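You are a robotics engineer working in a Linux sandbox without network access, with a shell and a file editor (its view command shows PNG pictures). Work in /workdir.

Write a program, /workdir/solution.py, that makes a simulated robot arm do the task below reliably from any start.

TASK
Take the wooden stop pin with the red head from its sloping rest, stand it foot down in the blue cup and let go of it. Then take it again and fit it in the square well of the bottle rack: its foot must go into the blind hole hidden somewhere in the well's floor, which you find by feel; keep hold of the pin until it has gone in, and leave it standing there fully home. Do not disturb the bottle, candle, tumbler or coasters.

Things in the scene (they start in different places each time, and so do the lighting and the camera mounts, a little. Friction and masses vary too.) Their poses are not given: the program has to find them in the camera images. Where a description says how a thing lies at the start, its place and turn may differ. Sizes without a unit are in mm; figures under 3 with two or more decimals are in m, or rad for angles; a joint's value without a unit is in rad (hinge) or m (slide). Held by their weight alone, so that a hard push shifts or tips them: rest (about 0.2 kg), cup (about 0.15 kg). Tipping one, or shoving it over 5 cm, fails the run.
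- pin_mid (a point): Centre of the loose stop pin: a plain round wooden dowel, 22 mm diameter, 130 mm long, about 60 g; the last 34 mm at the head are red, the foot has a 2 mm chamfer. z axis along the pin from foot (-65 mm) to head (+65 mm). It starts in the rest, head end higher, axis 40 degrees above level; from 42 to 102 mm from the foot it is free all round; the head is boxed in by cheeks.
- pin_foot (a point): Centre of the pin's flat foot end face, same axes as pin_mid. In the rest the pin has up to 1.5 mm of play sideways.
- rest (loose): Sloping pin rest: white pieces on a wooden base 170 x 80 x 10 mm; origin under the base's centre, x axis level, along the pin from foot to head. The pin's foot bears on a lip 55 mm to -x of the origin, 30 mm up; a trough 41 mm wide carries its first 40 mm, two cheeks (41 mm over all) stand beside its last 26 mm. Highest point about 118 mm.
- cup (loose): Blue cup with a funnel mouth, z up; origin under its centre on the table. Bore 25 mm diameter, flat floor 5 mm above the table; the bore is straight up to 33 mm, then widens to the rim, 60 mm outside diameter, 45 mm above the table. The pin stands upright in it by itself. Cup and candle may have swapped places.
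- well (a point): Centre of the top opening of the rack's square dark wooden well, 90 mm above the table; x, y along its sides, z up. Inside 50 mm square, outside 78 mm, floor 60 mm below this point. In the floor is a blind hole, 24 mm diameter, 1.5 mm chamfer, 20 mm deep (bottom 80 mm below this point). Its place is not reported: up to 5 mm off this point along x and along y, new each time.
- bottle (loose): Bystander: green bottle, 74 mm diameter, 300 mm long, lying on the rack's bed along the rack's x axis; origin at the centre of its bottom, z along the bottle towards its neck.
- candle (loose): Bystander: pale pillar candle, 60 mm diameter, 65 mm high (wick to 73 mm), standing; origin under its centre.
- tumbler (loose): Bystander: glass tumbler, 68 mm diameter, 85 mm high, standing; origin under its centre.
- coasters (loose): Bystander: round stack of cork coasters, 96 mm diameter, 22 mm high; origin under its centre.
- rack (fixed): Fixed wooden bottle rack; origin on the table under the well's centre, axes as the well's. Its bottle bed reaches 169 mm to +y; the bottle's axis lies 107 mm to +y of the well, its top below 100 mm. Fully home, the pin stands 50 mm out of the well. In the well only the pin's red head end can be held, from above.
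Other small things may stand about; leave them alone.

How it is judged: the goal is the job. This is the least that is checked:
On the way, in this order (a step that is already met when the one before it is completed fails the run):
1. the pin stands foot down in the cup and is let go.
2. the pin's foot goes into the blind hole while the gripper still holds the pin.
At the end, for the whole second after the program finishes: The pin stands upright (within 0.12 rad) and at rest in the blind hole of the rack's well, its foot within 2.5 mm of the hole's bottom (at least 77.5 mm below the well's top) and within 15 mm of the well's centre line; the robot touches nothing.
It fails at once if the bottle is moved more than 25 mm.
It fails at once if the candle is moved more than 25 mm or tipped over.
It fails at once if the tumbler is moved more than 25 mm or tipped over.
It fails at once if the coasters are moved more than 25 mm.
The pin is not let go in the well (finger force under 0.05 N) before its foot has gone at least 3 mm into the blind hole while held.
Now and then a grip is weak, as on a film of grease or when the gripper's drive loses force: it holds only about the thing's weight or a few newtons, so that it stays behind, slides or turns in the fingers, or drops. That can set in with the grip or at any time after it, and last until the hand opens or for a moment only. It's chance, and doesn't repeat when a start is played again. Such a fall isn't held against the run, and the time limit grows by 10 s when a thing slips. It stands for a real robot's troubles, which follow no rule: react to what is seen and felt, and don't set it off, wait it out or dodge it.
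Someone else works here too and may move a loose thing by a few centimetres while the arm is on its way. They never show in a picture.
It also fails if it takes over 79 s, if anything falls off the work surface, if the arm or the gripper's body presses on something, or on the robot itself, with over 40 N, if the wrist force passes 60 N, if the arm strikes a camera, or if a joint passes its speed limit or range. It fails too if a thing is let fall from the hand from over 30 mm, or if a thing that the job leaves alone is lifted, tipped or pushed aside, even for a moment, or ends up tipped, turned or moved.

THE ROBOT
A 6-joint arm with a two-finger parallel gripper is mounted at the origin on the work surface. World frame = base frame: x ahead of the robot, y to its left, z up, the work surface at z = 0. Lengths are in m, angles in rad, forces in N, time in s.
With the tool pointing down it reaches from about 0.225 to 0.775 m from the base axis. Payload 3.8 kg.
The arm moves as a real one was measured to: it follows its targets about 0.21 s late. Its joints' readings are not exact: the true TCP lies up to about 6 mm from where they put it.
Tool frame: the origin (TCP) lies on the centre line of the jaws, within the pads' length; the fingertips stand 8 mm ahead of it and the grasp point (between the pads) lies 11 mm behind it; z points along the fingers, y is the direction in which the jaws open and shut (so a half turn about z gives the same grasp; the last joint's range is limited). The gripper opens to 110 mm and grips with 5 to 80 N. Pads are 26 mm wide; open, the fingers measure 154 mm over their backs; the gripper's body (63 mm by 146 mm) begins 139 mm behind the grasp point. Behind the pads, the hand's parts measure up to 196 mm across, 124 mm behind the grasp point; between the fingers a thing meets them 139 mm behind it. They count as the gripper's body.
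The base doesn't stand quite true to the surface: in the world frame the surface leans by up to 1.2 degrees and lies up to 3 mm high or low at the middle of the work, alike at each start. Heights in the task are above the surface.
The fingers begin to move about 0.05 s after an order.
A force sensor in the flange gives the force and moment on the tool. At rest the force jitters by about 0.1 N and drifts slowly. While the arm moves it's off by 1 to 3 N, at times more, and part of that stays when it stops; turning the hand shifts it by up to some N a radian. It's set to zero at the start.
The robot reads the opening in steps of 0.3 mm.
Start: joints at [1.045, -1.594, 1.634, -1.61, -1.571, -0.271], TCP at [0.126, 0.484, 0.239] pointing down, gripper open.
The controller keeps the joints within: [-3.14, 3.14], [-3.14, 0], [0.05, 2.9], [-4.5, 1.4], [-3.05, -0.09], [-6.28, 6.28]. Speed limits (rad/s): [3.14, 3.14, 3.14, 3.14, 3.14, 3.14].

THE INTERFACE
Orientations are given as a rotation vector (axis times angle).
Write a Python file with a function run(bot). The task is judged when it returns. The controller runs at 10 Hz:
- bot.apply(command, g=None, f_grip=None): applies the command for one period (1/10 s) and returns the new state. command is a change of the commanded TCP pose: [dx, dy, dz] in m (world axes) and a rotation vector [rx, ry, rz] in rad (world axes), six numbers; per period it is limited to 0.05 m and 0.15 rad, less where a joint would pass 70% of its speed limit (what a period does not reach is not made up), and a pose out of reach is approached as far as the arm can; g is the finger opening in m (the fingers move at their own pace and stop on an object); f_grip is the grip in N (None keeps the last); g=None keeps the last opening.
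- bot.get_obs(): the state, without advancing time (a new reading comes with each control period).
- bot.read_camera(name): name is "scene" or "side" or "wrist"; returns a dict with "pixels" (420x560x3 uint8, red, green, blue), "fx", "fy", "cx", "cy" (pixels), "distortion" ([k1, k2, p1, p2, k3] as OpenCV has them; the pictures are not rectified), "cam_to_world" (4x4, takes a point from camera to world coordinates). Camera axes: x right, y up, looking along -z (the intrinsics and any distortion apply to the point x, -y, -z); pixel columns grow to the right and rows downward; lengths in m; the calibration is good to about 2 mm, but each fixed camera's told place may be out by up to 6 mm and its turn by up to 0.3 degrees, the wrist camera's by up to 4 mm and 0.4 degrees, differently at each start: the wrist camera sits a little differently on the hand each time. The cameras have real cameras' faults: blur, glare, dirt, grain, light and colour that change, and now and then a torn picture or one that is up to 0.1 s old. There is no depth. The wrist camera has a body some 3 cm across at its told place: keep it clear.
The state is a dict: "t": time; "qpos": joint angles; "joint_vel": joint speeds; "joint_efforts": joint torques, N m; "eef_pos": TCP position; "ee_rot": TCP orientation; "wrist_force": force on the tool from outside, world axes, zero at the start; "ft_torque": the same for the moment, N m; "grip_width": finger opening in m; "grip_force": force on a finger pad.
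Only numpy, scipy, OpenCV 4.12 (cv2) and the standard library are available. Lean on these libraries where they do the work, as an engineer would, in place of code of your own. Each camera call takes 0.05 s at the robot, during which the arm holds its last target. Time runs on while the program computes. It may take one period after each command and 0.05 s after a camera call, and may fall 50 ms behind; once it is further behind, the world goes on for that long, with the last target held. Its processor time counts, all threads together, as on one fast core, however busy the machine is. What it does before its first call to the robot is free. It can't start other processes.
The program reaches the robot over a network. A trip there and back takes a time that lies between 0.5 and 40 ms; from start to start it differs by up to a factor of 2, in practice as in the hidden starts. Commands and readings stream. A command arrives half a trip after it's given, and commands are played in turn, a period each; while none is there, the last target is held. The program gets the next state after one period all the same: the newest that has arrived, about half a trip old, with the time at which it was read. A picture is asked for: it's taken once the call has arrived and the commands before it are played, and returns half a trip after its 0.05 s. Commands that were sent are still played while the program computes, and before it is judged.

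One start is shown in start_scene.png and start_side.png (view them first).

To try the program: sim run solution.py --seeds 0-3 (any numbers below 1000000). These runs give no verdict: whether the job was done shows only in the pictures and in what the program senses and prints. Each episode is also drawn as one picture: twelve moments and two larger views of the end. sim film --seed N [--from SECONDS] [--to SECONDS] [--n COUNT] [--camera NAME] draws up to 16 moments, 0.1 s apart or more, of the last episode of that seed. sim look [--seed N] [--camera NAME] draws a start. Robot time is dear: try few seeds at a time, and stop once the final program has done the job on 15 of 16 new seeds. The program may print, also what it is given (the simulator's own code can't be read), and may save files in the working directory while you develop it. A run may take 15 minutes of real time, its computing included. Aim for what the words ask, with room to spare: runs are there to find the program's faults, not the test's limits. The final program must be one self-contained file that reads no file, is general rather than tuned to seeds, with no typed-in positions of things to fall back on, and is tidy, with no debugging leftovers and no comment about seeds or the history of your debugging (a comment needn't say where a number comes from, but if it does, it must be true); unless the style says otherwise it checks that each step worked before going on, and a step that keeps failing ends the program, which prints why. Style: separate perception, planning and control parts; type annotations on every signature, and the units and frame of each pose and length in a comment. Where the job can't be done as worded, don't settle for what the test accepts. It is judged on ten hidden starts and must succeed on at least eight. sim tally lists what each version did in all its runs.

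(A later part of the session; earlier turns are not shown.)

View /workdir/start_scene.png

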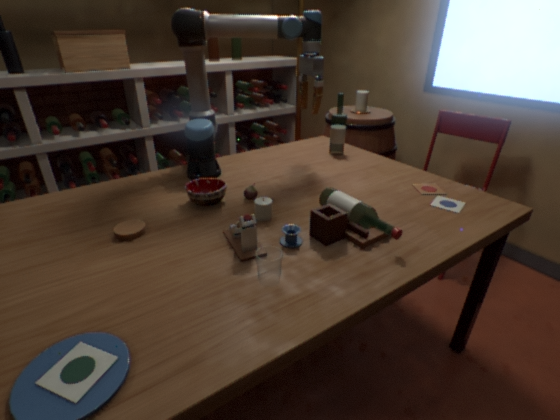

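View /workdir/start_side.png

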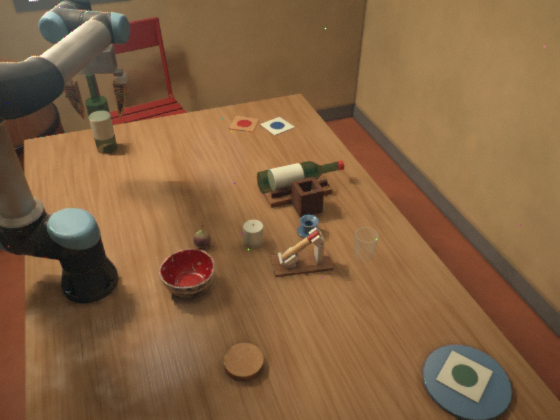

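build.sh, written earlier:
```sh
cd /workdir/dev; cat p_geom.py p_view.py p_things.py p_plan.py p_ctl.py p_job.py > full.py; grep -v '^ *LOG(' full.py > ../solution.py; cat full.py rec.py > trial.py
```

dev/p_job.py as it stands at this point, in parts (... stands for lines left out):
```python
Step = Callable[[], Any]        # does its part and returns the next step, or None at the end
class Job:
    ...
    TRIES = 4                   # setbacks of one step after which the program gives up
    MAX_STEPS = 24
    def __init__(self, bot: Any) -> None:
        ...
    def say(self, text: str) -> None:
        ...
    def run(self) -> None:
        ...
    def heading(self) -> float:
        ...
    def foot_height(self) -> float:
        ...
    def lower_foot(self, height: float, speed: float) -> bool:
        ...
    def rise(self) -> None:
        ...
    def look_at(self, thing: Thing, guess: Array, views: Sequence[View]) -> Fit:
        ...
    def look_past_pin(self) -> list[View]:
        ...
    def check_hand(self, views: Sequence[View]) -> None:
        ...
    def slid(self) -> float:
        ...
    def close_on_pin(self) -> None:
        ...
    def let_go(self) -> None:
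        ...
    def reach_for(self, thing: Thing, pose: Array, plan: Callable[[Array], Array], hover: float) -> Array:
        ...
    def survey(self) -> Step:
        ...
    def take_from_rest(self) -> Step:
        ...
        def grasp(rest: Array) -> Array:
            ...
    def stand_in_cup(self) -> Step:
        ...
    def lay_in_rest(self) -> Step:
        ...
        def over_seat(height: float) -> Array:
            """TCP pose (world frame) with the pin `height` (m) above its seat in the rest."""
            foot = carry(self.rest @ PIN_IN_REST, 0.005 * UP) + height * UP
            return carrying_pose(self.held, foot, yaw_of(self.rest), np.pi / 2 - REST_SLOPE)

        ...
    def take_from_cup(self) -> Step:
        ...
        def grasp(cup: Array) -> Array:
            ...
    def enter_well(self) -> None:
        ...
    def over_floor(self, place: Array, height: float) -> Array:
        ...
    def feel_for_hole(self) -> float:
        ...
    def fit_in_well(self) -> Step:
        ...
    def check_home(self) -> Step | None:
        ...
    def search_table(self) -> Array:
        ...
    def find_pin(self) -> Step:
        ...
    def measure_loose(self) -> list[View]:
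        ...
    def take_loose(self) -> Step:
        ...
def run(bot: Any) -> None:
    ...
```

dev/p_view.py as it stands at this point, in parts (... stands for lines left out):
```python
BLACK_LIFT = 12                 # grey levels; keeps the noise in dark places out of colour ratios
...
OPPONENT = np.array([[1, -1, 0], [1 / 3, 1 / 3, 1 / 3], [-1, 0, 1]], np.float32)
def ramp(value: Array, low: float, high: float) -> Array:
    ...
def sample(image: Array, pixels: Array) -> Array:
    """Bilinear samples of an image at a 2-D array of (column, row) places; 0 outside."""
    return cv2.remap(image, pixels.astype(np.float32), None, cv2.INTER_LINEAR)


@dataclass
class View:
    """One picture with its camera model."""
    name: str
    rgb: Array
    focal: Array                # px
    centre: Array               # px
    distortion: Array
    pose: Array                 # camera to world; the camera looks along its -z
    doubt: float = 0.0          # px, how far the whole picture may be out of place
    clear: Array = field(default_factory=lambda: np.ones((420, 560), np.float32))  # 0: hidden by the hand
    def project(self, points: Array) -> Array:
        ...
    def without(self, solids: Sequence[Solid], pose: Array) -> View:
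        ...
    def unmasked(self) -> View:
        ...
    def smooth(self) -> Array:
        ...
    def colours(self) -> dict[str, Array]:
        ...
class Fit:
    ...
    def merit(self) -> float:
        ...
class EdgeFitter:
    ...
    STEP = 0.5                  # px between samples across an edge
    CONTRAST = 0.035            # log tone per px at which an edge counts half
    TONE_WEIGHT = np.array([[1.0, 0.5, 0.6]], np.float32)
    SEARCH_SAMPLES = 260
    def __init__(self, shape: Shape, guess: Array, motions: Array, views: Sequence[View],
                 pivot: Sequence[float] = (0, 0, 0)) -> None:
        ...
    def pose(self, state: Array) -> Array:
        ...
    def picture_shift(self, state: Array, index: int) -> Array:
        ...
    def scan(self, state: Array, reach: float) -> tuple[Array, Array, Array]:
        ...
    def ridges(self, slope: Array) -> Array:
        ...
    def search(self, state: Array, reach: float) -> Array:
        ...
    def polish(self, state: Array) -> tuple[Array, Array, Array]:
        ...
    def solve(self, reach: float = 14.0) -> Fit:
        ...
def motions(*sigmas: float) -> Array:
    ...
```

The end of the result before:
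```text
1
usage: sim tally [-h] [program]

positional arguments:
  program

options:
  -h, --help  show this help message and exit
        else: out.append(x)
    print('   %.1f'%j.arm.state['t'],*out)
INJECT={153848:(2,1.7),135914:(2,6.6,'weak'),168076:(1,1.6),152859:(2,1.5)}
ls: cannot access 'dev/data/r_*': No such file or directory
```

```bash
cd /workdir; for s in 1 4 6 7; do sim film --seed $s --n 2 --camera side; done; ls -lt pics | head -6
```

```text
picture: /workdir/pics/part_2_1.png
picture: /workdir/pics/part_3_4.png
picture: /workdir/pics/part_4_6.png
picture: /workdir/pics/part_5_7.png
total 74300
-rw-r--r-- 1 agent agent  682568 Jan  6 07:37 part_5_7.png
-rw-r--r-- 1 agent agent  618050 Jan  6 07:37 part_4_6.png
-rw-r--r-- 1 agent agent  662220 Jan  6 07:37 part_3_4.png
-rw-r--r-- 1 agent agent  664415 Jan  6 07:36 part_2_1.png
-rw-r--r-- 1 agent agent 1806063 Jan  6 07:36 film_59_103.png
```

```bash
cd /workdir; python - <<'E'
import cv2,numpy as np
rows=[]
for f in ['part_2_1','part_3_4','part_4_6','part_5_7']:
    im=cv2.imread(f'pics/{f}.png'); print(im.shape)
    h,w=im.shape[:2]; a,b=im[:,:w//2],im[:,w//2:]
    ga,gb=[cv2.GaussianBlur(cv2.cvtColor(x,cv2.COLOR_BGR2GRAY).astype(np.float32),(0,0),.7) for x in(a,b)]
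    gb*=np.median(ga)/np.median(gb)
    o=np.clip(np.dstack([gb,gb,ga])*1.6,0,255).astype(np.uint8)
    o=o[int(h*.22):int(h*.95),int(w/2*.22):int(w/2*.85)]
    rows.append(cv2.resize(o,(700,600),interpolation=cv2.INTER_CUBIC))
cv2.imwrite('pics/t.png',np.vstack([np.hstack(rows[:2]),np.hstack(rows[2:])]))
E
```

View /workdir/pics/t.png

```text
(450, 1200, 3)
(450, 1200, 3)
(450, 1200, 3)
(450, 1200, 3)
```

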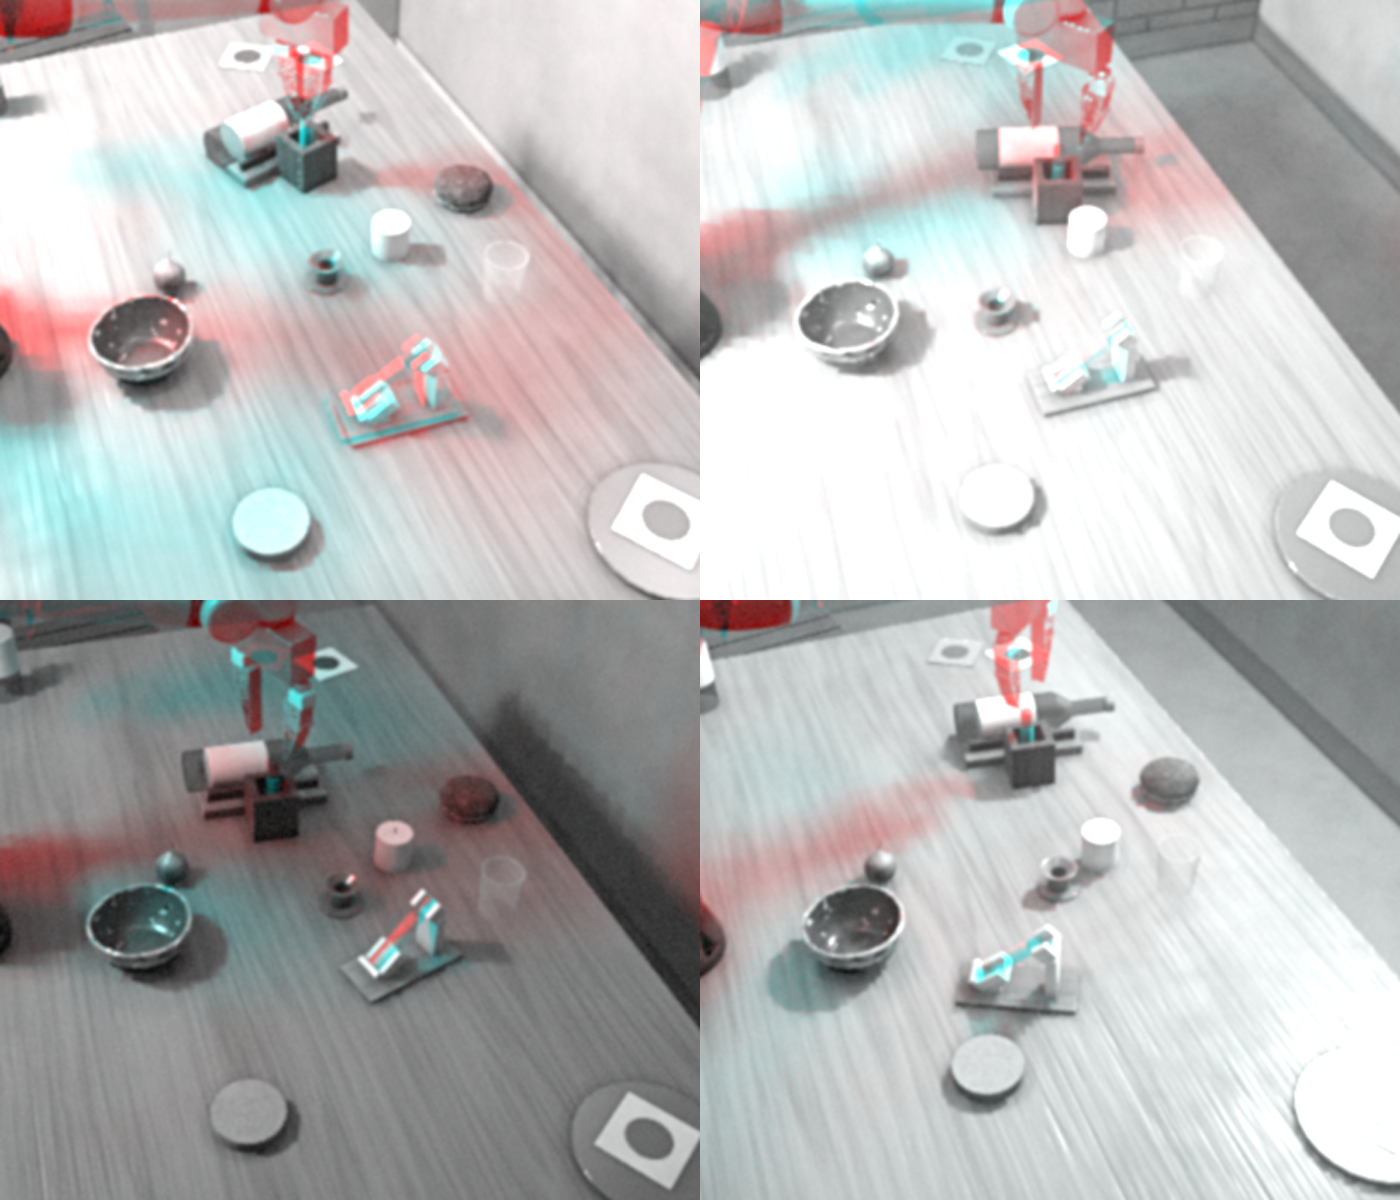

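```bash
cd /workdir; sim film --seed 1 --from 43 --to 53 --n 16 --camera wrist; python - <<'E'
import pickle,numpy as np
np.set_printoptions(precision=4,suppress=True,linewidth=200)
d=pickle.load(open('data/r_152859.pkl','rb'))
for c,g,f,o in d['log']:
    if 43<o['t']<54: print(round(o['t'],1),np.array(o['eef_pos']),np.round(o['wrist_force'],1),round(o['grip_width'],4),g)
for f in d['fits']:
    if 'REST' in f['name']: print(round(f['t'],1),f['name'],f['fit']['pose'][:3,3],np.round(f['fit']['support'],2))
E
```

```text
picture: /workdir/pics/part_6_1.png
43.0 [ 0.5333 -0.3039  0.0835] [-6.6  0.3 -2.3] 0.0186 None
43.1 [ 0.5333 -0.3038  0.0823] [-6.6  0.4 -2.8] 0.0186 None
43.2 [ 0.5333 -0.3038  0.0811] [-6.6  0.7 -2.3] 0.0186 None
43.3 [ 0.5333 -0.3039  0.08  ] [-6.7  0.6 -2.6] 0.0186 None
43.4 [ 0.5333 -0.3038  0.0787] [-6.2  0.2 -2.6] 0.0186 None
43.5 [ 0.5333 -0.3039  0.0776] [-6.3  0.2 -2.5] 0.0186 None
43.6 [ 0.5333 -0.3038  0.0763] [-6.1  0.4 -2.3] 0.0186 None
43.7 [ 0.5333 -0.3039  0.0752] [-5.9  0.3 -2.4] 0.0186 None
43.8 [ 0.5333 -0.3039  0.074 ] [-5.7  0.3 -2.6] 0.0186 None
43.9 [ 0.5333 -0.3039  0.0728] [-5.9 -0.1 -2.3] 0.0186 None
44.0 [ 0.5333 -0.3038  0.0715] [-6.3  0.4 -2.1] 0.0186 None
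44.1 [ 0.5333 -0.3039  0.0704] [-6.4  0.2 -2.2] 0.0186 None
44.2 [ 0.5334 -0.3039  0.0692] [-6.1  0.  -2.2] 0.0186 None
44.3 [ 0.5333 -0.3038  0.068 ] [-6.2  0.3 -2.7] 0.0186 None
44.4 [ 0.5333 -0.3039  0.0668] [-6.5  0.5 -2.2] 0.0186 None
44.5 [ 0.5334 -0.3039  0.0656] [-6.6  0.1 -1.4] 0.0186 None
44.6 [ 0.5335 -0.304   0.0647] [-7.5  0.4  1.5] 0.0186 None
44.7 [ 0.5336 -0.3041  0.0639] [-8.2  0.9  3.8] 0.0186 None
44.8 [ 0.5336 -0.3041  0.0639] [-7.7  0.5  3.7] 0.0186 None
44.9 [ 0.5335 -0.3041  0.0639] [-6.6  0.6  3.5] 0.0186 None
45.0 [ 0.5334 -0.3041  0.0637] [-6.1  0.4  3.4] 0.0186 None
45.1 [ 0.5333 -0.3041  0.0637] [-6.   0.5  2.7] 0.0186 None
45.2 [ 0.5333 -0.3041  0.0639] [-6.9  0.7  1.9] 0.0186 None
45.3 [ 0.5335 -0.3042  0.0641] [-7.9  1.   4.1] 0.0228 0.042
45.4 [ 0.5336 -0.3043  0.0643] [-7.3  1.1  3.2] 0.0231 None
45.5 [ 0.5335 -0.3042  0.0645] [-7.8  0.4  0.6] 0.0235 None
45.6 [ 0.5333 -0.304   0.0681] [-5.9 -0.5 -3. ] 0.0366 None
45.7 [ 0.5334 -0.3042  0.0782] [-6.4 -0.2 -3.3] 0.0414 None
45.8 [ 0.5335 -0.3044  0.0928] [-6.1  0.1 -2.5] 0.0421 None
45.9 [ 0.5337 -0.3046  0.1095] [-6.1  0.7 -2.4] 0.0421 None
46.0 [ 0.5337 -0.3047  0.127 ] [-5.8 -0.2 -2.7] 0.0421 None
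46.1 [ 0.5338 -0.3048  0.1448] [-4.7  0.8 -2.6] 0.0421 None
46.2 [ 0.5338 -0.3048  0.1627] [-6.2  1.3 -1.5] 0.0421 None
46.3 [ 0.5338 -0.3047  0.1791] [-6.8  0.8 -2.1] 0.0421 None
46.4 [ 0.5337 -0.3045  0.1908] [-7.4  1.9 -1.9] 0.0511 0.08
46.5 [ 0.5339 -0.3044  0.1959] [-7.1  0.7 -1.2] 0.0756 0.08
46.6 [ 0.535  -0.3045  0.1958] [-7.2 -0.1 -2. ] 0.0793 0.08
46.7 [ 0.5369 -0.3048  0.1924] [-6.7  0.2 -2.5] 0.08 0.08
46.8 [ 0.5398 -0.3053  0.1865] [-6.2  0.1 -1.7] 0.08 0.08
46.9 [ 0.5431 -0.3056  0.1795] [-6.3  0.5 -0.3] 0.08 0.08
47.0 [ 0.5464 -0.3058  0.1722] [-6.5  1.   0. ] 0.08 0.08
47.1 [ 0.5495 -0.3059  0.1653] [-4.5  1.2 -0.2] 0.08 0.08
47.2 [ 0.5521 -0.3058  0.1596] [-5.7  0.5  1. ] 0.08 0.08
47.3 [ 0.5539 -0.3057  0.1555] [-4.7  0.8  0.8] 0.08 0.08
47.4 [ 0.555  -0.3055  0.153 ] [-4.  -0.3  0.7] 0.08 None
47.5 [ 0.5555 -0.3054  0.152 ] [-4.4  0.5  0.8] 0.08 None
47.6 [ 0.5556 -0.3054  0.1515] [-4.5  0.1  0.5] 0.08 None
47.7 [ 0.5556 -0.3054  0.1514] [-4.5  0.2  0.5] 0.08 None
47.8 [ 0.5556 -0.3054  0.1514] [-4.2  0.   0.6] 0.08 None
48.4 [ 0.5561 -0.3059  0.1513] [-6.   1.1  0.4] 0.08 0.08
48.5 [ 0.5609 -0.3103  0.1508] [-4.8 -0.2  1. ] 0.08 None
48.6 [ 0.5649 -0.3143  0.15  ] [-4.2 -0.4  0.3] 0.08 None
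48.7 [ 0.5668 -0.3162  0.1495] [-4.9 -0.1 -0.2] 0.08 None
48.8 [ 0.5676 -0.3169  0.1494] [-4.7  0.4  0.2] 0.08 None
48.9 [ 0.568  -0.3172  0.1493] [-4.7  0.3  0.1] 0.08 None
49.5 [ 0.5682 -0.3174  0.1493] [-4.8  0.2  0.3] 0.08 None
49.6 [ 0.5682 -0.3174  0.1494] [-4.8  0.3  0.6] 0.08 None
49.7 [ 0.5682 -0.3175  0.1492] [-5.2  0.1  0.7] 0.0711 0.06
49.8 [ 0.5682 -0.3175  0.147 ] [-5.2 -0.6  1.4] 0.0614 0.06
49.9 [ 0.5681 -0.3177  0.1413] [-4.6  0.1  1.6] 0.06 0.06
50.0 [ 0.5679 -0.3178  0.1331] [-5.7  0.7  1.1] 0.06 0.06
50.1 [ 0.5679 -0.3178  0.1238] [-4.9  0.6  0.6] 0.06 0.06
50.2 [ 0.5678 -0.3179  0.1141] [-4.7 -0.1  1.3] 0.06 0.06
50.3 [ 0.5678 -0.3178  0.1042] [-4.5  0.4  0.5] 0.06 0.06
50.4 [ 0.5678 -0.3179  0.0942] [-5.  -0.6  0.7] 0.06 0.06
50.5 [ 0.5678 -0.3178  0.0844] [-5.7  0.   0.7] 0.06 0.06
50.6 [ 0.5677 -0.3177  0.0763] [-4.8  0.3  0.1] 0.06 0.06
50.7 [ 0.5676 -0.3177  0.0718] [-4.8  0.3  0.2] 0.06 None
50.8 [ 0.5676 -0.3177  0.0697] [-4.9 -0.3  0.1] 0.06 None
50.9 [ 0.5676 -0.3177  0.0689] [-4.7  0.2  0.5] 0.06 None
51.0 [ 0.5677 -0.3177  0.0686] [-4.6  0.2  0.8] 0.06 None
51.5 [ 0.5676 -0.3178  0.0684] [-4.5  0.2  0.4] 0.0511 0.0
51.6 [ 0.5677 -0.3177  0.0684] [-5.2  0.2  0.6] 0.019 None
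51.8 [ 0.5677 -0.3177  0.0684] [-4.6  0.1  0.8] 0.019 None
51.9 [ 0.5676 -0.3176  0.0687] [-4.3  0.  -0.3] 0.02 None
52.0 [ 0.5675 -0.3176  0.0725] [-5.8  0.2 -1.6] 0.0176 None
52.0 [ 0.5676 -0.3177  0.0827] [-5.9  0.4 -1.1] 0.0176 None
52.1 [ 0.5678 -0.3178  0.0975] [-4.8  0.1 -1.3] 0.0176 None
52.2 [ 0.5679 -0.318   0.1142] [-5.7  0.8 -0.2] 0.0176 None
52.4 [ 0.568  -0.318   0.1317] [-4.3  1.5 -0.5] 0.0176 None
52.5 [ 0.568  -0.318   0.1495] [-5.4  0.7 -0.2] 0.0176 None
52.5 [ 0.5681 -0.3181  0.1672] [-4.  -0.2  0.9] 0.0176 None
52.6 [ 0.5681 -0.3181  0.1816] [-5.  -1.1  1. ] 0.0176 None
52.8 [ 0.568  -0.3178  0.1899] [-4.7 -0.1  0.1] 0.0176 None
52.9 [ 0.5675 -0.3159  0.1934] [-4.4  0.3  0.2] 0.0176 None
53.0 [ 0.5666 -0.3113  0.195 ] [-3.6 -0.8 -0.7] 0.0176 None
53.0 [ 0.5651 -0.3031  0.1958] [-5.1  0.  -0.6] 0.0176 None
53.1 [ 0.5628 -0.2913  0.1964] [-4.3  0.6 -0.3] 0.0176 None
53.2 [ 0.5599 -0.277   0.197 ] [-4.5 -0.5 -0.7] 0.0176 None
53.4 [ 0.5566 -0.2615  0.1975] [-4.  -0.4 -0.8] 0.0176 None
53.5 [ 0.5532 -0.2453  0.1979] [-5.5 -1.   0.3] 0.0176 None
53.5 [ 0.5497 -0.2287  0.1983] [-4.   0.2 -2.2] 0.0176 None
53.6 [ 0.5461 -0.2118  0.1987] [-4.6 -1.3 -2.1] 0.0176 None
53.8 [ 0.5424 -0.1951  0.1993] [-5.9  0.2 -2.5] 0.0176 None
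53.9 [ 0.5391 -0.18    0.2003] [-3.8 -1.9 -4. ] 0.0176 None
54.0 [ 0.5366 -0.1682  0.2016] [-3.5 -1.5 -3.1] 0.0176 None
0.6 REST [ 0.5581 -0.315   0.0014] [0.53 0.7 ]
0.6 REST [ 0.6097 -0.2812 -0.0002] [0.24 0.46]
0.6 REST [ 0.788   0.4846 -0.0003] [0.36 0.34]
4.6 REST [ 0.5573 -0.3058  0.003 ] [0.46]
4.6 REST [ 0.5573 -0.3059  0.0032] [0.46 0.54 0.61]
4.7 REST [ 0.5574 -0.3058  0.0033] [0.45 0.53 0.61]
4.7 REST [ 0.5573 -0.3058  0.0034] [0.46 0.53 0.61]
6.7 REST [ 0.5578 -0.3059  0.0038] [0.41]
6.7 REST [ 0.5578 -0.3059  0.0039] [0.42 0.54 0.61]
6.8 REST [ 0.5579 -0.3059  0.0039] [0.42 0.54 0.6 ]
6.8 REST [ 0.5578 -0.3059  0.0038] [0.42 0.54 0.59]
6.8 REST [ 0.5575 -0.3059  0.0036] [0.45 0.42 0.54 0.6 ]
40.8 EMPTY_REST [ 0.5547 -0.3141  0.0019] [0.33]
40.8 EMPTY_REST [ 0.5555 -0.3054  0.006 ] [0.48 0.49 0.67]
40.8 EMPTY_REST [ 0.5552 -0.3054  0.006 ] [0.49 0.49 0.67]
40.8 EMPTY_REST [ 0.5546 -0.3139  0.003 ] [0.33 0.48 0.68]
48.2 REST [ 0.5682 -0.3174  0.0045] [0.49]
48.2 REST [ 0.5589 -0.3169  0.0014] [0.33 0.51 0.65]
48.3 REST [ 0.5681 -0.3174  0.0042] [0.49 0.51 0.66]
48.3 REST [ 0.568  -0.3174  0.0041] [0.49 0.52 0.66]
49.3 REST [ 0.5675 -0.3177  0.0032] [0.48]
49.3 REST [ 0.5675 -0.3177  0.0031] [0.48 0.51 0.63]
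49.4 REST [ 0.5675 -0.3178  0.0032] [0.48 0.51 0.63]
49.4 REST [ 0.5675 -0.3177  0.0031] [0.48 0.51 0.62]
51.4 REST [ 0.5675 -0.318   0.0034] [0.42]
51.4 REST [ 0.5675 -0.3179  0.0034] [0.42 0.53 0.6 ]
51.4 REST [ 0.5675 -0.3179  0.0034] [0.42 0.53 0.6 ]
51.4 REST [ 0.5676 -0.3179  0.0033] [0.42 0.53 0.61]
51.5 REST [ 0.5675 -0.3179  0.0033] [0.47 0.42 0.52 0.6 ]
```

View /workdir/pics/part_6_1.png

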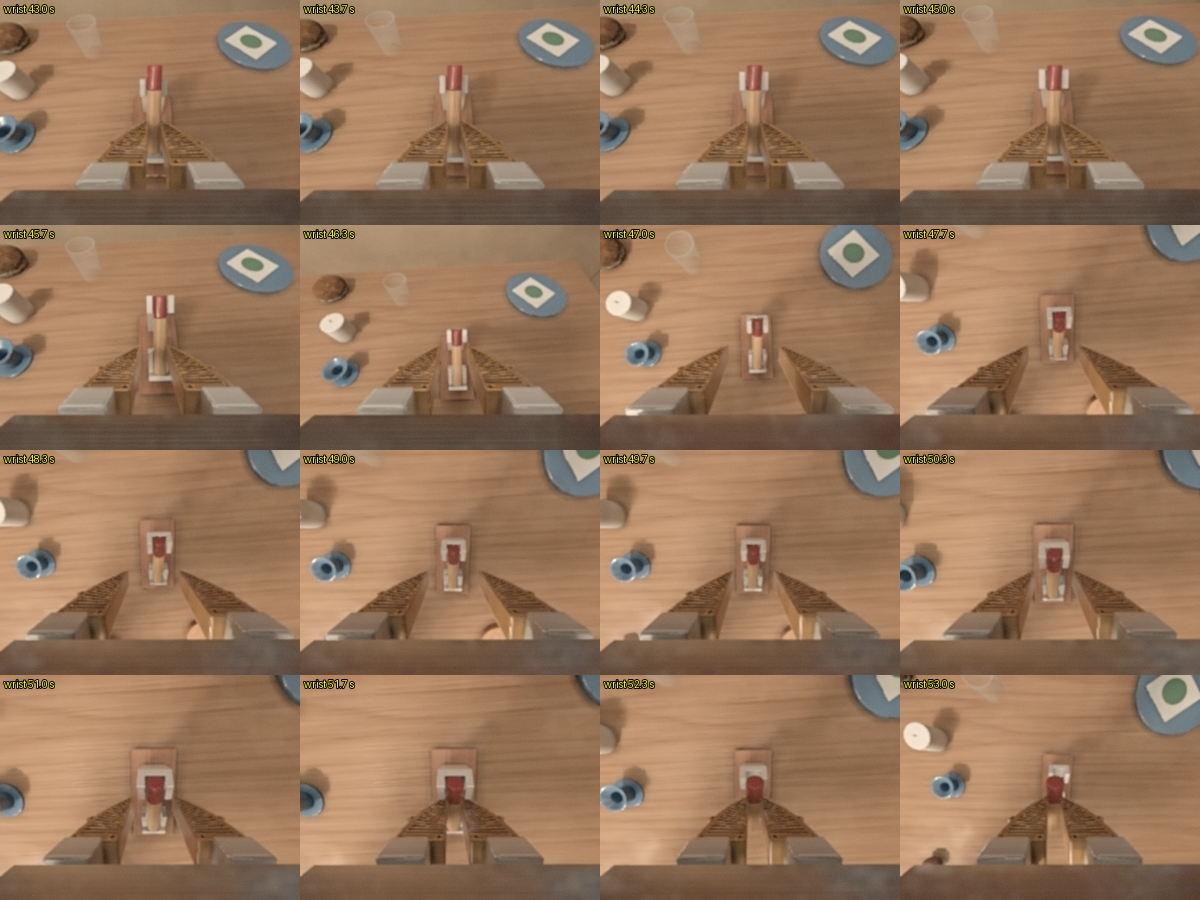

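```bash
cd /workdir/dev && python - <<'E'
def sub(f,a,b,n=1):
    s=open(f).read(); assert s.count(a)==n,(f,a,s.count(a)); open(f,'w').write(s.replace(a,b))
sub('p_job.py','''            foot = carry(self.rest @ PIN_IN_REST, 0.005 * UP) + height * UP
''','''            uphill = np.clip(0.058 - hold_of(self.held), 0.005, 0.028)      # m; keeps the pads out of the trough
            foot = carry(self.rest @ PIN_IN_REST, uphill * UP) + height * UP
''')
sub('p_view.py','''    clear: Array = field(default_factory=lambda: np.ones((420, 560), np.float32))  # 0: hidden by the hand''','''    clear: Array = field(default_factory=partial(np.ones, (420, 560), np.float32))  # 0: hidden by the hand''')
E
sh build.sh; python lint.py; cp trial.py inj.py; echo "INJECT={152859:(2,1.5)}" >> inj.py; cd ..; sim run dev/inj.py --seeds 1 | cut -c1-220; sim tally | tail -3
```

```text
unused import annotations
unused def __init__
unused def __init__
unused def __init__
no doc __init__ 611
unused def __init__
no doc __init__ 1010
unused def __init__
no doc __init__ 1122
seed 1: stopped at 79.00 s: out of time (79.0 s, 2.27 s of it while the program computed)
  peaks (forces smoothed over 0.04 s; joint_speed as a share of its limit): {'wrist_N': 14.01, 'joint_speed': 0.38}
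  printed:
       4.2 rest [ 0.5573 -0.3058  0.0033 -0.0672] [0.46 0.52 0.61] [-3.   0.7  2.   2.3]
       4.2 red [ 1.   0.1 -0. ]
       6.2 rest [ 0.5577 -0.3059  0.0037 -0.0683] [0.42 0.54 0.6 ] [-0.2  0.2 -0.   0.1]
       6.2 joint [ 0.5575 -0.3059  0.0035]
       6.9 closed 0.018975 34.99941287795082
      6.9 s  took the pin from the rest
       9.7 held [0.055 0.    0.035] [-0.766  -0.     -0.6428] (array([0.0561, 0.    , 0.0361]), array([-0.7654, -0.    , -0.6435])) [ 5.1   5.09 -0.    0.    0.97]
       9.7 cup [ 0.5697 -0.0248 -0.001   0.    ] [0.66 0.74 0.59] [ 0.9 -0.3  0.3 -0.3]
       12.2 held [0.0561 0.     0.0361] [-0.7654 -0.     -0.6435] (array([0.0573, 0.    , 0.0366]), array([-0.7711, -0.    , -0.6368])) [ 5.41  5.41 -0.    0.03  0.9 ]
       12.2 cup [ 0.5684 -0.0265 -0.0006  0.    ] [0.65 0.63 0.83] [ 0.6  0.4 -0.2 -0.5]
       12.2 joint [ 0.5683 -0.0268  0.001 ]
       17.4 cupfloor 0.0010013380541514356 [0.0004 0.0001] [ 0.1216 -0.0522 10.2585]
       17.4 slide 0.0
       20.4 cup with the pin [ 0.5661 -0.0272  0.0007  0.    ] [0.59 0.71 0.78] [ 0.6  0.4 -0.1 -0.5]
       20.4 red [0.33 0.49 0.8 ]
       22.1 cup with the pin [ 0.5663 -0.0276 -0.0002  0.    ] [0.58 0.53 0.79] [ 0.1  0.3  0.  -0.3]
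       22.1 joint [ 0.5661 -0.0275 -0.0003]
     22.1 s  the pin stands in the cup
       22.8 closed 0.01863 35.24800815009826
       INJECTED drop at 24.3 [0.5708 0.0499 0.2416]
     24.9 s  fit_in_well: the pin slipped out of the fingers
       26.4 loose [0.5712 0.2408 0.0082] [-0.0582  0.9983  0.    ] [0.5779 0.126  0.0082 1.63  ] [0.57 0.39 0.73] [ 0.3 -0.   0.4 -0.2] 4.49 0.795394778251648
       26.4 loose [0.5714 0.2411 0.0085] [-0.0558  0.9984  0.    ] [0.5778 0.1263 0.0085 1.623 ] [0.58 0.37 0.74] [-0.  -0.6  0.4 -0. ] 4.54 0.8216222524642944
       30.3 loose2 [-0.052   0.9986  0.    ] [0.5785 0.126  0.0084 1.6346] [0.69 0.68 0.34 0.75] [-0.3 -0.3  0.2 -0.1] 8.48187804222107
       30.3 grasp [0.5766 0.1619 0.0179 1.6228 0.    ] False 0.035999999999999976
       34.5 closed 0.01863 35.415477852802724
     34.5 s  took the pin from where it lay
       38.2 held [ 0.036   0.     -0.0023] [-1. -0. -0.] (array([ 0.0369,  0.    , -0.0027]), array([-0.9999,  0.    ,  0.0157])) [5.49 5.45 0.   0.   0.98]
       38.2 empty rest [ 0.5553 -0.3055  0.0064 -0.0701] [0.46 0.47 0.68] [-1.   1.1  0.6  1.3]
     45.2 s  laid the pin back in the rest
       46.7 rest [ 0.5569 -0.306   0.0036 -0.0745] [0.46 0.51 0.66] [-1.5  0.  -0.4  0.7]
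       46.7 red [ 1.    0.12 -0.06]
       48.7 rest [ 0.5568 -0.3062  0.0028 -0.0722] [0.41 0.54 0.61] [-0.2 -0.2  0.2  0.2]
       48.7 joint [ 0.5569 -0.3061  0.0031]
       49.5 closed 0.018975 34.99852866661968
     49.5 s  took the pin from the rest
       52.3 held [0.0552 0.     0.0358] [-0.7661 -0.     -0.6427] (array([0.0566, 0.    , 0.0369]), array([-0.7661, -0.    , -0.6427])) [ 5.11  5.09 -0.    0.    0.99]
       52.3 cup [ 0.5676 -0.0256 -0.0012  0.    ] [0.68 0.73 0.74] [ 0.9 -0.7  0.2 -0.3]
       54.8 held [0.0566 0.     0.0369] [-0.7661 -0.     -0.6427] (array([0.0574, 0.    , 0.0374]), array([-0.7691, -0.    , -0.6391])) [5.33 5.34 0.   0.   0.9 ]
       54.8 cup [ 0.5666 -0.0276 -0.0001  0.    ] [0.65 0.62 0.84] [ 0.6  0.5  0.  -0.5]
       54.8 joint [ 0.5665 -0.0276  0.0012]
       59.8 cupfloor 0.0007649970891193524 [ 0.0006 -0.    ] [-0.401  -0.3492 10.0781]
       59.8 slide 0.0005
       62.8 cup with the pin [ 0.5646 -0.028   0.0007  0.    ] [0.61 0.75 0.81] [ 0.5  0.5  0.2 -0.3]
       62.8 red [0.35 0.54 0.89]
       64.6 cup with the pin [ 0.5647 -0.0284 -0.0002  0.    ] [0.6  0.57 0.81] [ 0.1  0.2 -0.1 -0.4]
       64.6 joint [ 0.5646 -0.0283  0.    ]
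     64.6 s  the pin stands in the cup
       65.3 closed 0.01863 35.22684941399761
       67.8 held [0.0002 0.     0.1048] [-0. -0. -1.] (array([0.0029, 0.    , 0.1047]), array([-0.0171, -0.    , -0.9999])) [4.82 4.78 0.   0.03 0.8 ]
       67.8 rack [ 0.6305  0.2436 -0.0039  0.3241] [0.54 0.62 0.83] [ 1.1  0.1  0.1 -0.5]
       69.5 joint [ 0.6303  0.2432 -0.0033]
       74.0 probe [0. 0. 0.] True -1.42 [-1.0814 -0.2348  8.5847] [ 0.2727 -0.0859 28.5787]
       74.0 slide -0.001
       76.0 probe [-3.  -3.5  0. ] False -11.07 [0.1061 0.3817 0.4547] [-3.0778 -3.426  17.5059]
       76.0 slide -0.0015
       77.4 slide 0.0
     77.4 s  the pin went 19 mm into the hole
    rec 152859
seed 1 drawn, picture: /workdir/pics/film_60_1.png
1 run
version 11, solution.py: 4 runs, on seeds 100-103; peak wrist force 17 N, highest fall 0 mm, largest shift of a thing to be left alone 0 mm
version 12, dev/inj.py: 1 runs, on seeds 1; peak wrist force 14 N, highest fall 118 mm, largest shift of a thing to be left alone 1 mm
The program as it stands hasn't run.
```

```bash
cd /workdir; md5sum solution.py; sim run solution.py --seeds 104-111
```

```text
6080e09b786028d0182e72fa9ce55a58  solution.py
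seed 104: ran (36.77 s, 0.74 s of it while the program computed)
  peaks (forces smoothed over 0.04 s; joint_speed as a share of its limit): {'wrist_N': 12.87, 'joint_speed': 0.47}
  printed:
      6.4 s  took the pin from the rest
     22.3 s  the pin stands in the cup
     33.3 s  the pin went 22 mm into the hole
     35.1 s  done: the pin stands in the hole
seed 105: ran (36.18 s, 0.5 s of it while the program computed)
  peaks (forces smoothed over 0.04 s; joint_speed as a share of its limit): {'wrist_N': 13.1, 'joint_speed': 0.46}; upsets: ['cup was moved 29 mm at 2.7 s']
  printed:
      6.6 s  took the pin from the rest
     21.9 s  the pin stands in the cup
     32.8 s  the pin went 21 mm into the hole
     34.5 s  done: the pin stands in the hole
seed 106: ran (47.58 s, 1.07 s of it while the program computed)
  peaks (forces smoothed over 0.04 s; joint_speed as a share of its limit): {'wrist_N': 15.34, 'joint_speed': 0.42}
  printed:
      6.6 s  took the pin from the rest
     21.3 s  the pin stands in the cup
     22.5 s  fit_in_well: the pin slipped out of the fingers
     27.7 s  the pin stands in the cup
     44.1 s  the pin went 20 mm into the hole
     46.0 s  done: the pin stands in the hole
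seed 107: ran (37.48 s, 0.64 s of it while the program computed)
  peaks (forces smoothed over 0.04 s; joint_speed as a share of its limit): {'wrist_N': 21.83, 'joint_speed': 0.42}
  printed:
      6.8 s  took the pin from the rest
     21.5 s  the pin stands in the cup
     34.0 s  the pin went 19 mm into the hole
     35.9 s  done: the pin stands in the hole
seed 108: ran (43.91 s, 1.07 s of it while the program computed)
  peaks (forces smoothed over 0.04 s; joint_speed as a share of its limit): {'wrist_N': 10.99, 'joint_speed': 0.47}; upsets: ['cup was moved 27 mm at 2.7 s']
  printed:
      6.5 s  took the pin from the rest
     21.8 s  the pin stands in the cup
     22.6 s  fit_in_well: the pin slipped out of the fingers
     27.9 s  the pin stands in the cup
     40.5 s  the pin went 19 mm into the hole
     42.3 s  done: the pin stands in the hole
seed 109: ran (36.51 s, 0.56 s of it while the program computed)
  peaks (forces smoothed over 0.04 s; joint_speed as a share of its limit): {'wrist_N': 16.42, 'joint_speed': 0.47}
  printed:
      6.8 s  took the pin from the rest
     21.6 s  the pin stands in the cup
     33.1 s  the pin went 20 mm into the hole
     34.9 s  done: the pin stands in the hole
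seed 110: ran (40.35 s, 0.78 s of it while the program computed)
  peaks (forces smoothed over 0.04 s; joint_speed as a share of its limit): {'wrist_N': 12.34, 'joint_speed': 0.47}
  printed:
      6.7 s  took the pin from the rest
     21.6 s  the pin stands in the cup
     36.9 s  the pin went 20 mm into the hole
     38.7 s  done: the pin stands in the hole
seed 111: ran (43.36 s, 0.55 s of it while the program computed)
  peaks (forces smoothed over 0.04 s; joint_speed as a share of its limit): {'wrist_N': 20.94, 'joint_speed': 0.4}
  printed:
      6.5 s  took the pin from the rest
     23.0 s  the pin stands in the cup
     39.9 s  the pin went 20 mm into the hole
     41.8 s  done: the pin stands in the hole
seed 104 drawn, picture: /workdir/pics/film_68_104.png
seed 105 drawn, picture: /workdir/pics/film_68_105.png
seed 106 drawn, picture: /workdir/pics/film_68_106.png
seed 107 drawn, picture: /workdir/pics/film_68_107.png
seed 108 drawn, picture: /workdir/pics/film_68_108.png
seed 109 drawn, picture: /workdir/pics/film_68_109.png
seed 110 drawn, picture: /workdir/pics/film_68_110.png
seed 111 drawn, picture: /workdir/pics/film_68_111.png
8 run
```

```bash
cd /workdir; sim run solution.py --seeds 112-119; sim tally | tail -3
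```

```text
seed 112: ran (62.98 s, 0.79 s of it while the program computed)
  peaks (forces smoothed over 0.04 s; joint_speed as a share of its limit): {'wrist_N': 17.49, 'joint_speed': 0.36}
  printed:
      6.6 s  took the pin from the rest
     21.4 s  the pin stands in the cup
     31.9 s  fit_in_well: the pin slid up in the fingers
     45.8 s  the pin stands in the cup
     59.6 s  the pin went 20 mm into the hole
     61.4 s  done: the pin stands in the hole
seed 113: ran (42.43 s, 0.7 s of it while the program computed)
  peaks (forces smoothed over 0.04 s; joint_speed as a share of its limit): {'wrist_N': 12.62, 'joint_speed': 0.49}
  printed:
      6.5 s  took the pin from the rest
     23.4 s  the pin stands in the cup
     39.0 s  the pin went 20 mm into the hole
     40.8 s  done: the pin stands in the hole
seed 114: ran (37.43 s, 0.74 s of it while the program computed)
  peaks (forces smoothed over 0.04 s; joint_speed as a share of its limit): {'wrist_N': 10.25, 'joint_speed': 0.47}
  printed:
      6.8 s  took the pin from the rest
     21.6 s  the pin stands in the cup
     34.0 s  the pin went 19 mm into the hole
     35.8 s  done: the pin stands in the hole
seed 115: ran (37.82 s, 0.73 s of it while the program computed)
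  peaks (forces smoothed over 0.04 s; joint_speed as a share of its limit): {'wrist_N': 14.93, 'joint_speed': 0.49}
  printed:
      6.8 s  took the pin from the rest
     22.3 s  the pin stands in the cup
     34.4 s  the pin went 20 mm into the hole
     36.2 s  done: the pin stands in the hole
seed 116: ran (36.45 s, 0.66 s of it while the program computed)
  peaks (forces smoothed over 0.04 s; joint_speed as a share of its limit): {'wrist_N': 12.75, 'joint_speed': 0.47}
  printed:
      6.6 s  took the pin from the rest
     21.3 s  the pin stands in the cup
     33.0 s  the pin went 19 mm into the hole
     34.8 s  done: the pin stands in the hole
seed 117: ran (38.19 s, 0.58 s of it while the program computed)
  peaks (forces smoothed over 0.04 s; joint_speed as a share of its limit): {'wrist_N': 17.53, 'joint_speed': 0.39}; upsets: ['cup was moved 29 mm at 2.2 s']
  printed:
      6.7 s  took the pin from the rest
     22.2 s  the pin stands in the cup
     34.8 s  the pin went 19 mm into the hole
     36.6 s  done: the pin stands in the hole
seed 118: ran (57.56 s, 1.32 s of it while the program computed)
  peaks (forces smoothed over 0.04 s; joint_speed as a share of its limit): {'wrist_N': 13.28, 'joint_speed': 0.46}; upsets: ['cup was moved 15 mm at 2.8 s']
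  printed:
      6.6 s  took the pin from the rest
      7.1 s  stand_in_cup: the pin slipped out of the fingers
     13.4 s  took the pin from the rest
     18.3 s  stand_in_cup: the cup is not where it was
     33.9 s  the pin stands in the cup
     54.1 s  the pin went 20 mm into the hole
     55.9 s  done: the pin stands in the hole
seed 119: ran (45.88 s, 0.78 s of it while the program computed)
  peaks (forces smoothed over 0.04 s; joint_speed as a share of its limit): {'wrist_N': 22.34, 'joint_speed': 0.47}; upsets: ['cup was moved 27 mm at 2.3 s']
  printed:
      6.4 s  took the pin from the rest
     22.5 s  the pin stands in the cup
     42.4 s  the pin went 20 mm into the hole
     44.2 s  done: the pin stands in the hole
seed 112 drawn, picture: /workdir/pics/film_76_112.png
seed 113 drawn, picture: /workdir/pics/film_76_113.png
seed 114 drawn, picture: /workdir/pics/film_76_114.png
seed 115 drawn, picture: /workdir/pics/film_76_115.png
seed 116 drawn, picture: /workdir/pics/film_76_116.png
seed 117 drawn, picture: /workdir/pics/film_76_117.png
seed 118 drawn, picture: /workdir/pics/film_76_118.png
seed 119 drawn, picture: /workdir/pics/film_76_119.png
8 run
version 11, solution.py: 4 runs, on seeds 100-103; peak wrist force 17 N, highest fall 0 mm, largest shift of a thing to be left alone 0 mm
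version 12, dev/inj.py: 1 runs, on seeds 1; peak wrist force 14 N, highest fall 118 mm, largest shift of a thing to be left alone 1 mm
version 13, solution.py as it stands: 16 runs, on seeds 104-119; peak wrist force 22 N, highest fall 0 mm, largest shift of a thing to be left alone 0 mm
```

```bash
cd /workdir; python - <<'E'
import cv2,glob,numpy as np
t=[]
for s in range(104,120):
    im=cv2.imread(glob.glob(f'pics/film_*_{s}.png')[0])[675:]
    w=im[130:330,210:410]; sd=im[60:260,800:1000]
    x=cv2.resize(np.hstack([w,sd]),None,fx=1,fy=1); cv2.putText(x,str(s),(4,16),0,.55,(0,255,255),2); t.append(x)
cv2.imwrite('pics/ends.png',np.vstack([np.hstack(t[i:i+4]) for i in range(0,16,4)]))
E
sim film --seed 118 --from 14 --to 26 --n 12 --camera wrist
```

View /workdir/pics/ends.png

```text
picture: /workdir/pics/part_7_118.png
```

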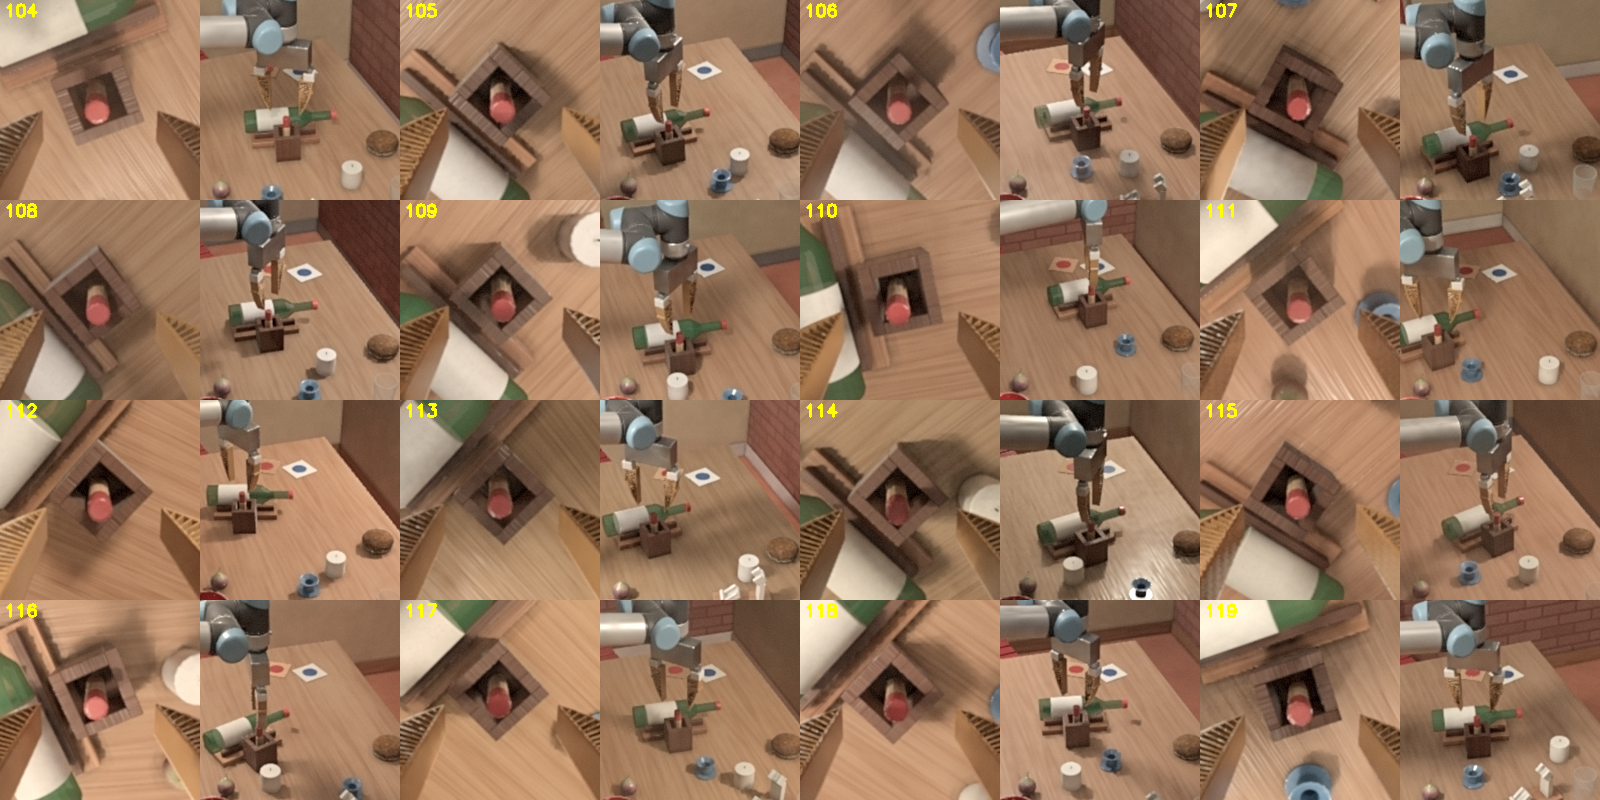

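View /workdir/pics/part_7_118.png

```bash
cd /workdir; md5sum solution.py; grep -nE "open\(|pickle|LOG|DEV|seed" solution.py; wc -l solution.py
```

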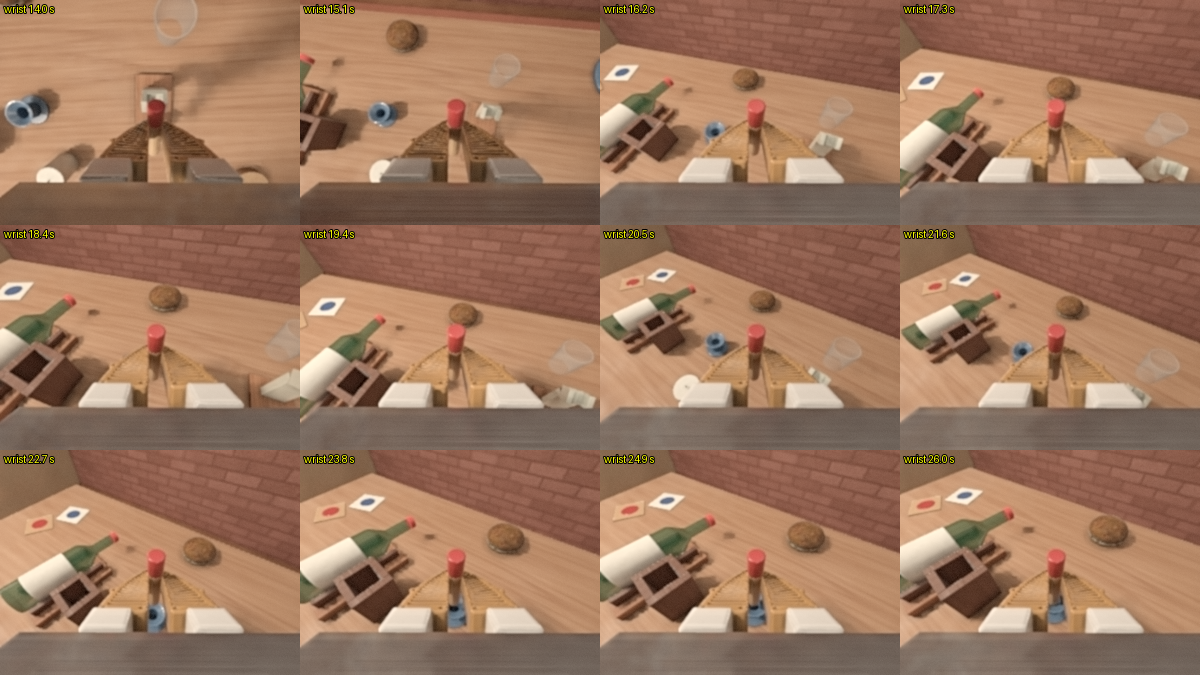

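```text
6080e09b786028d0182e72fa9ce55a58  solution.py
1493 solution.py
```

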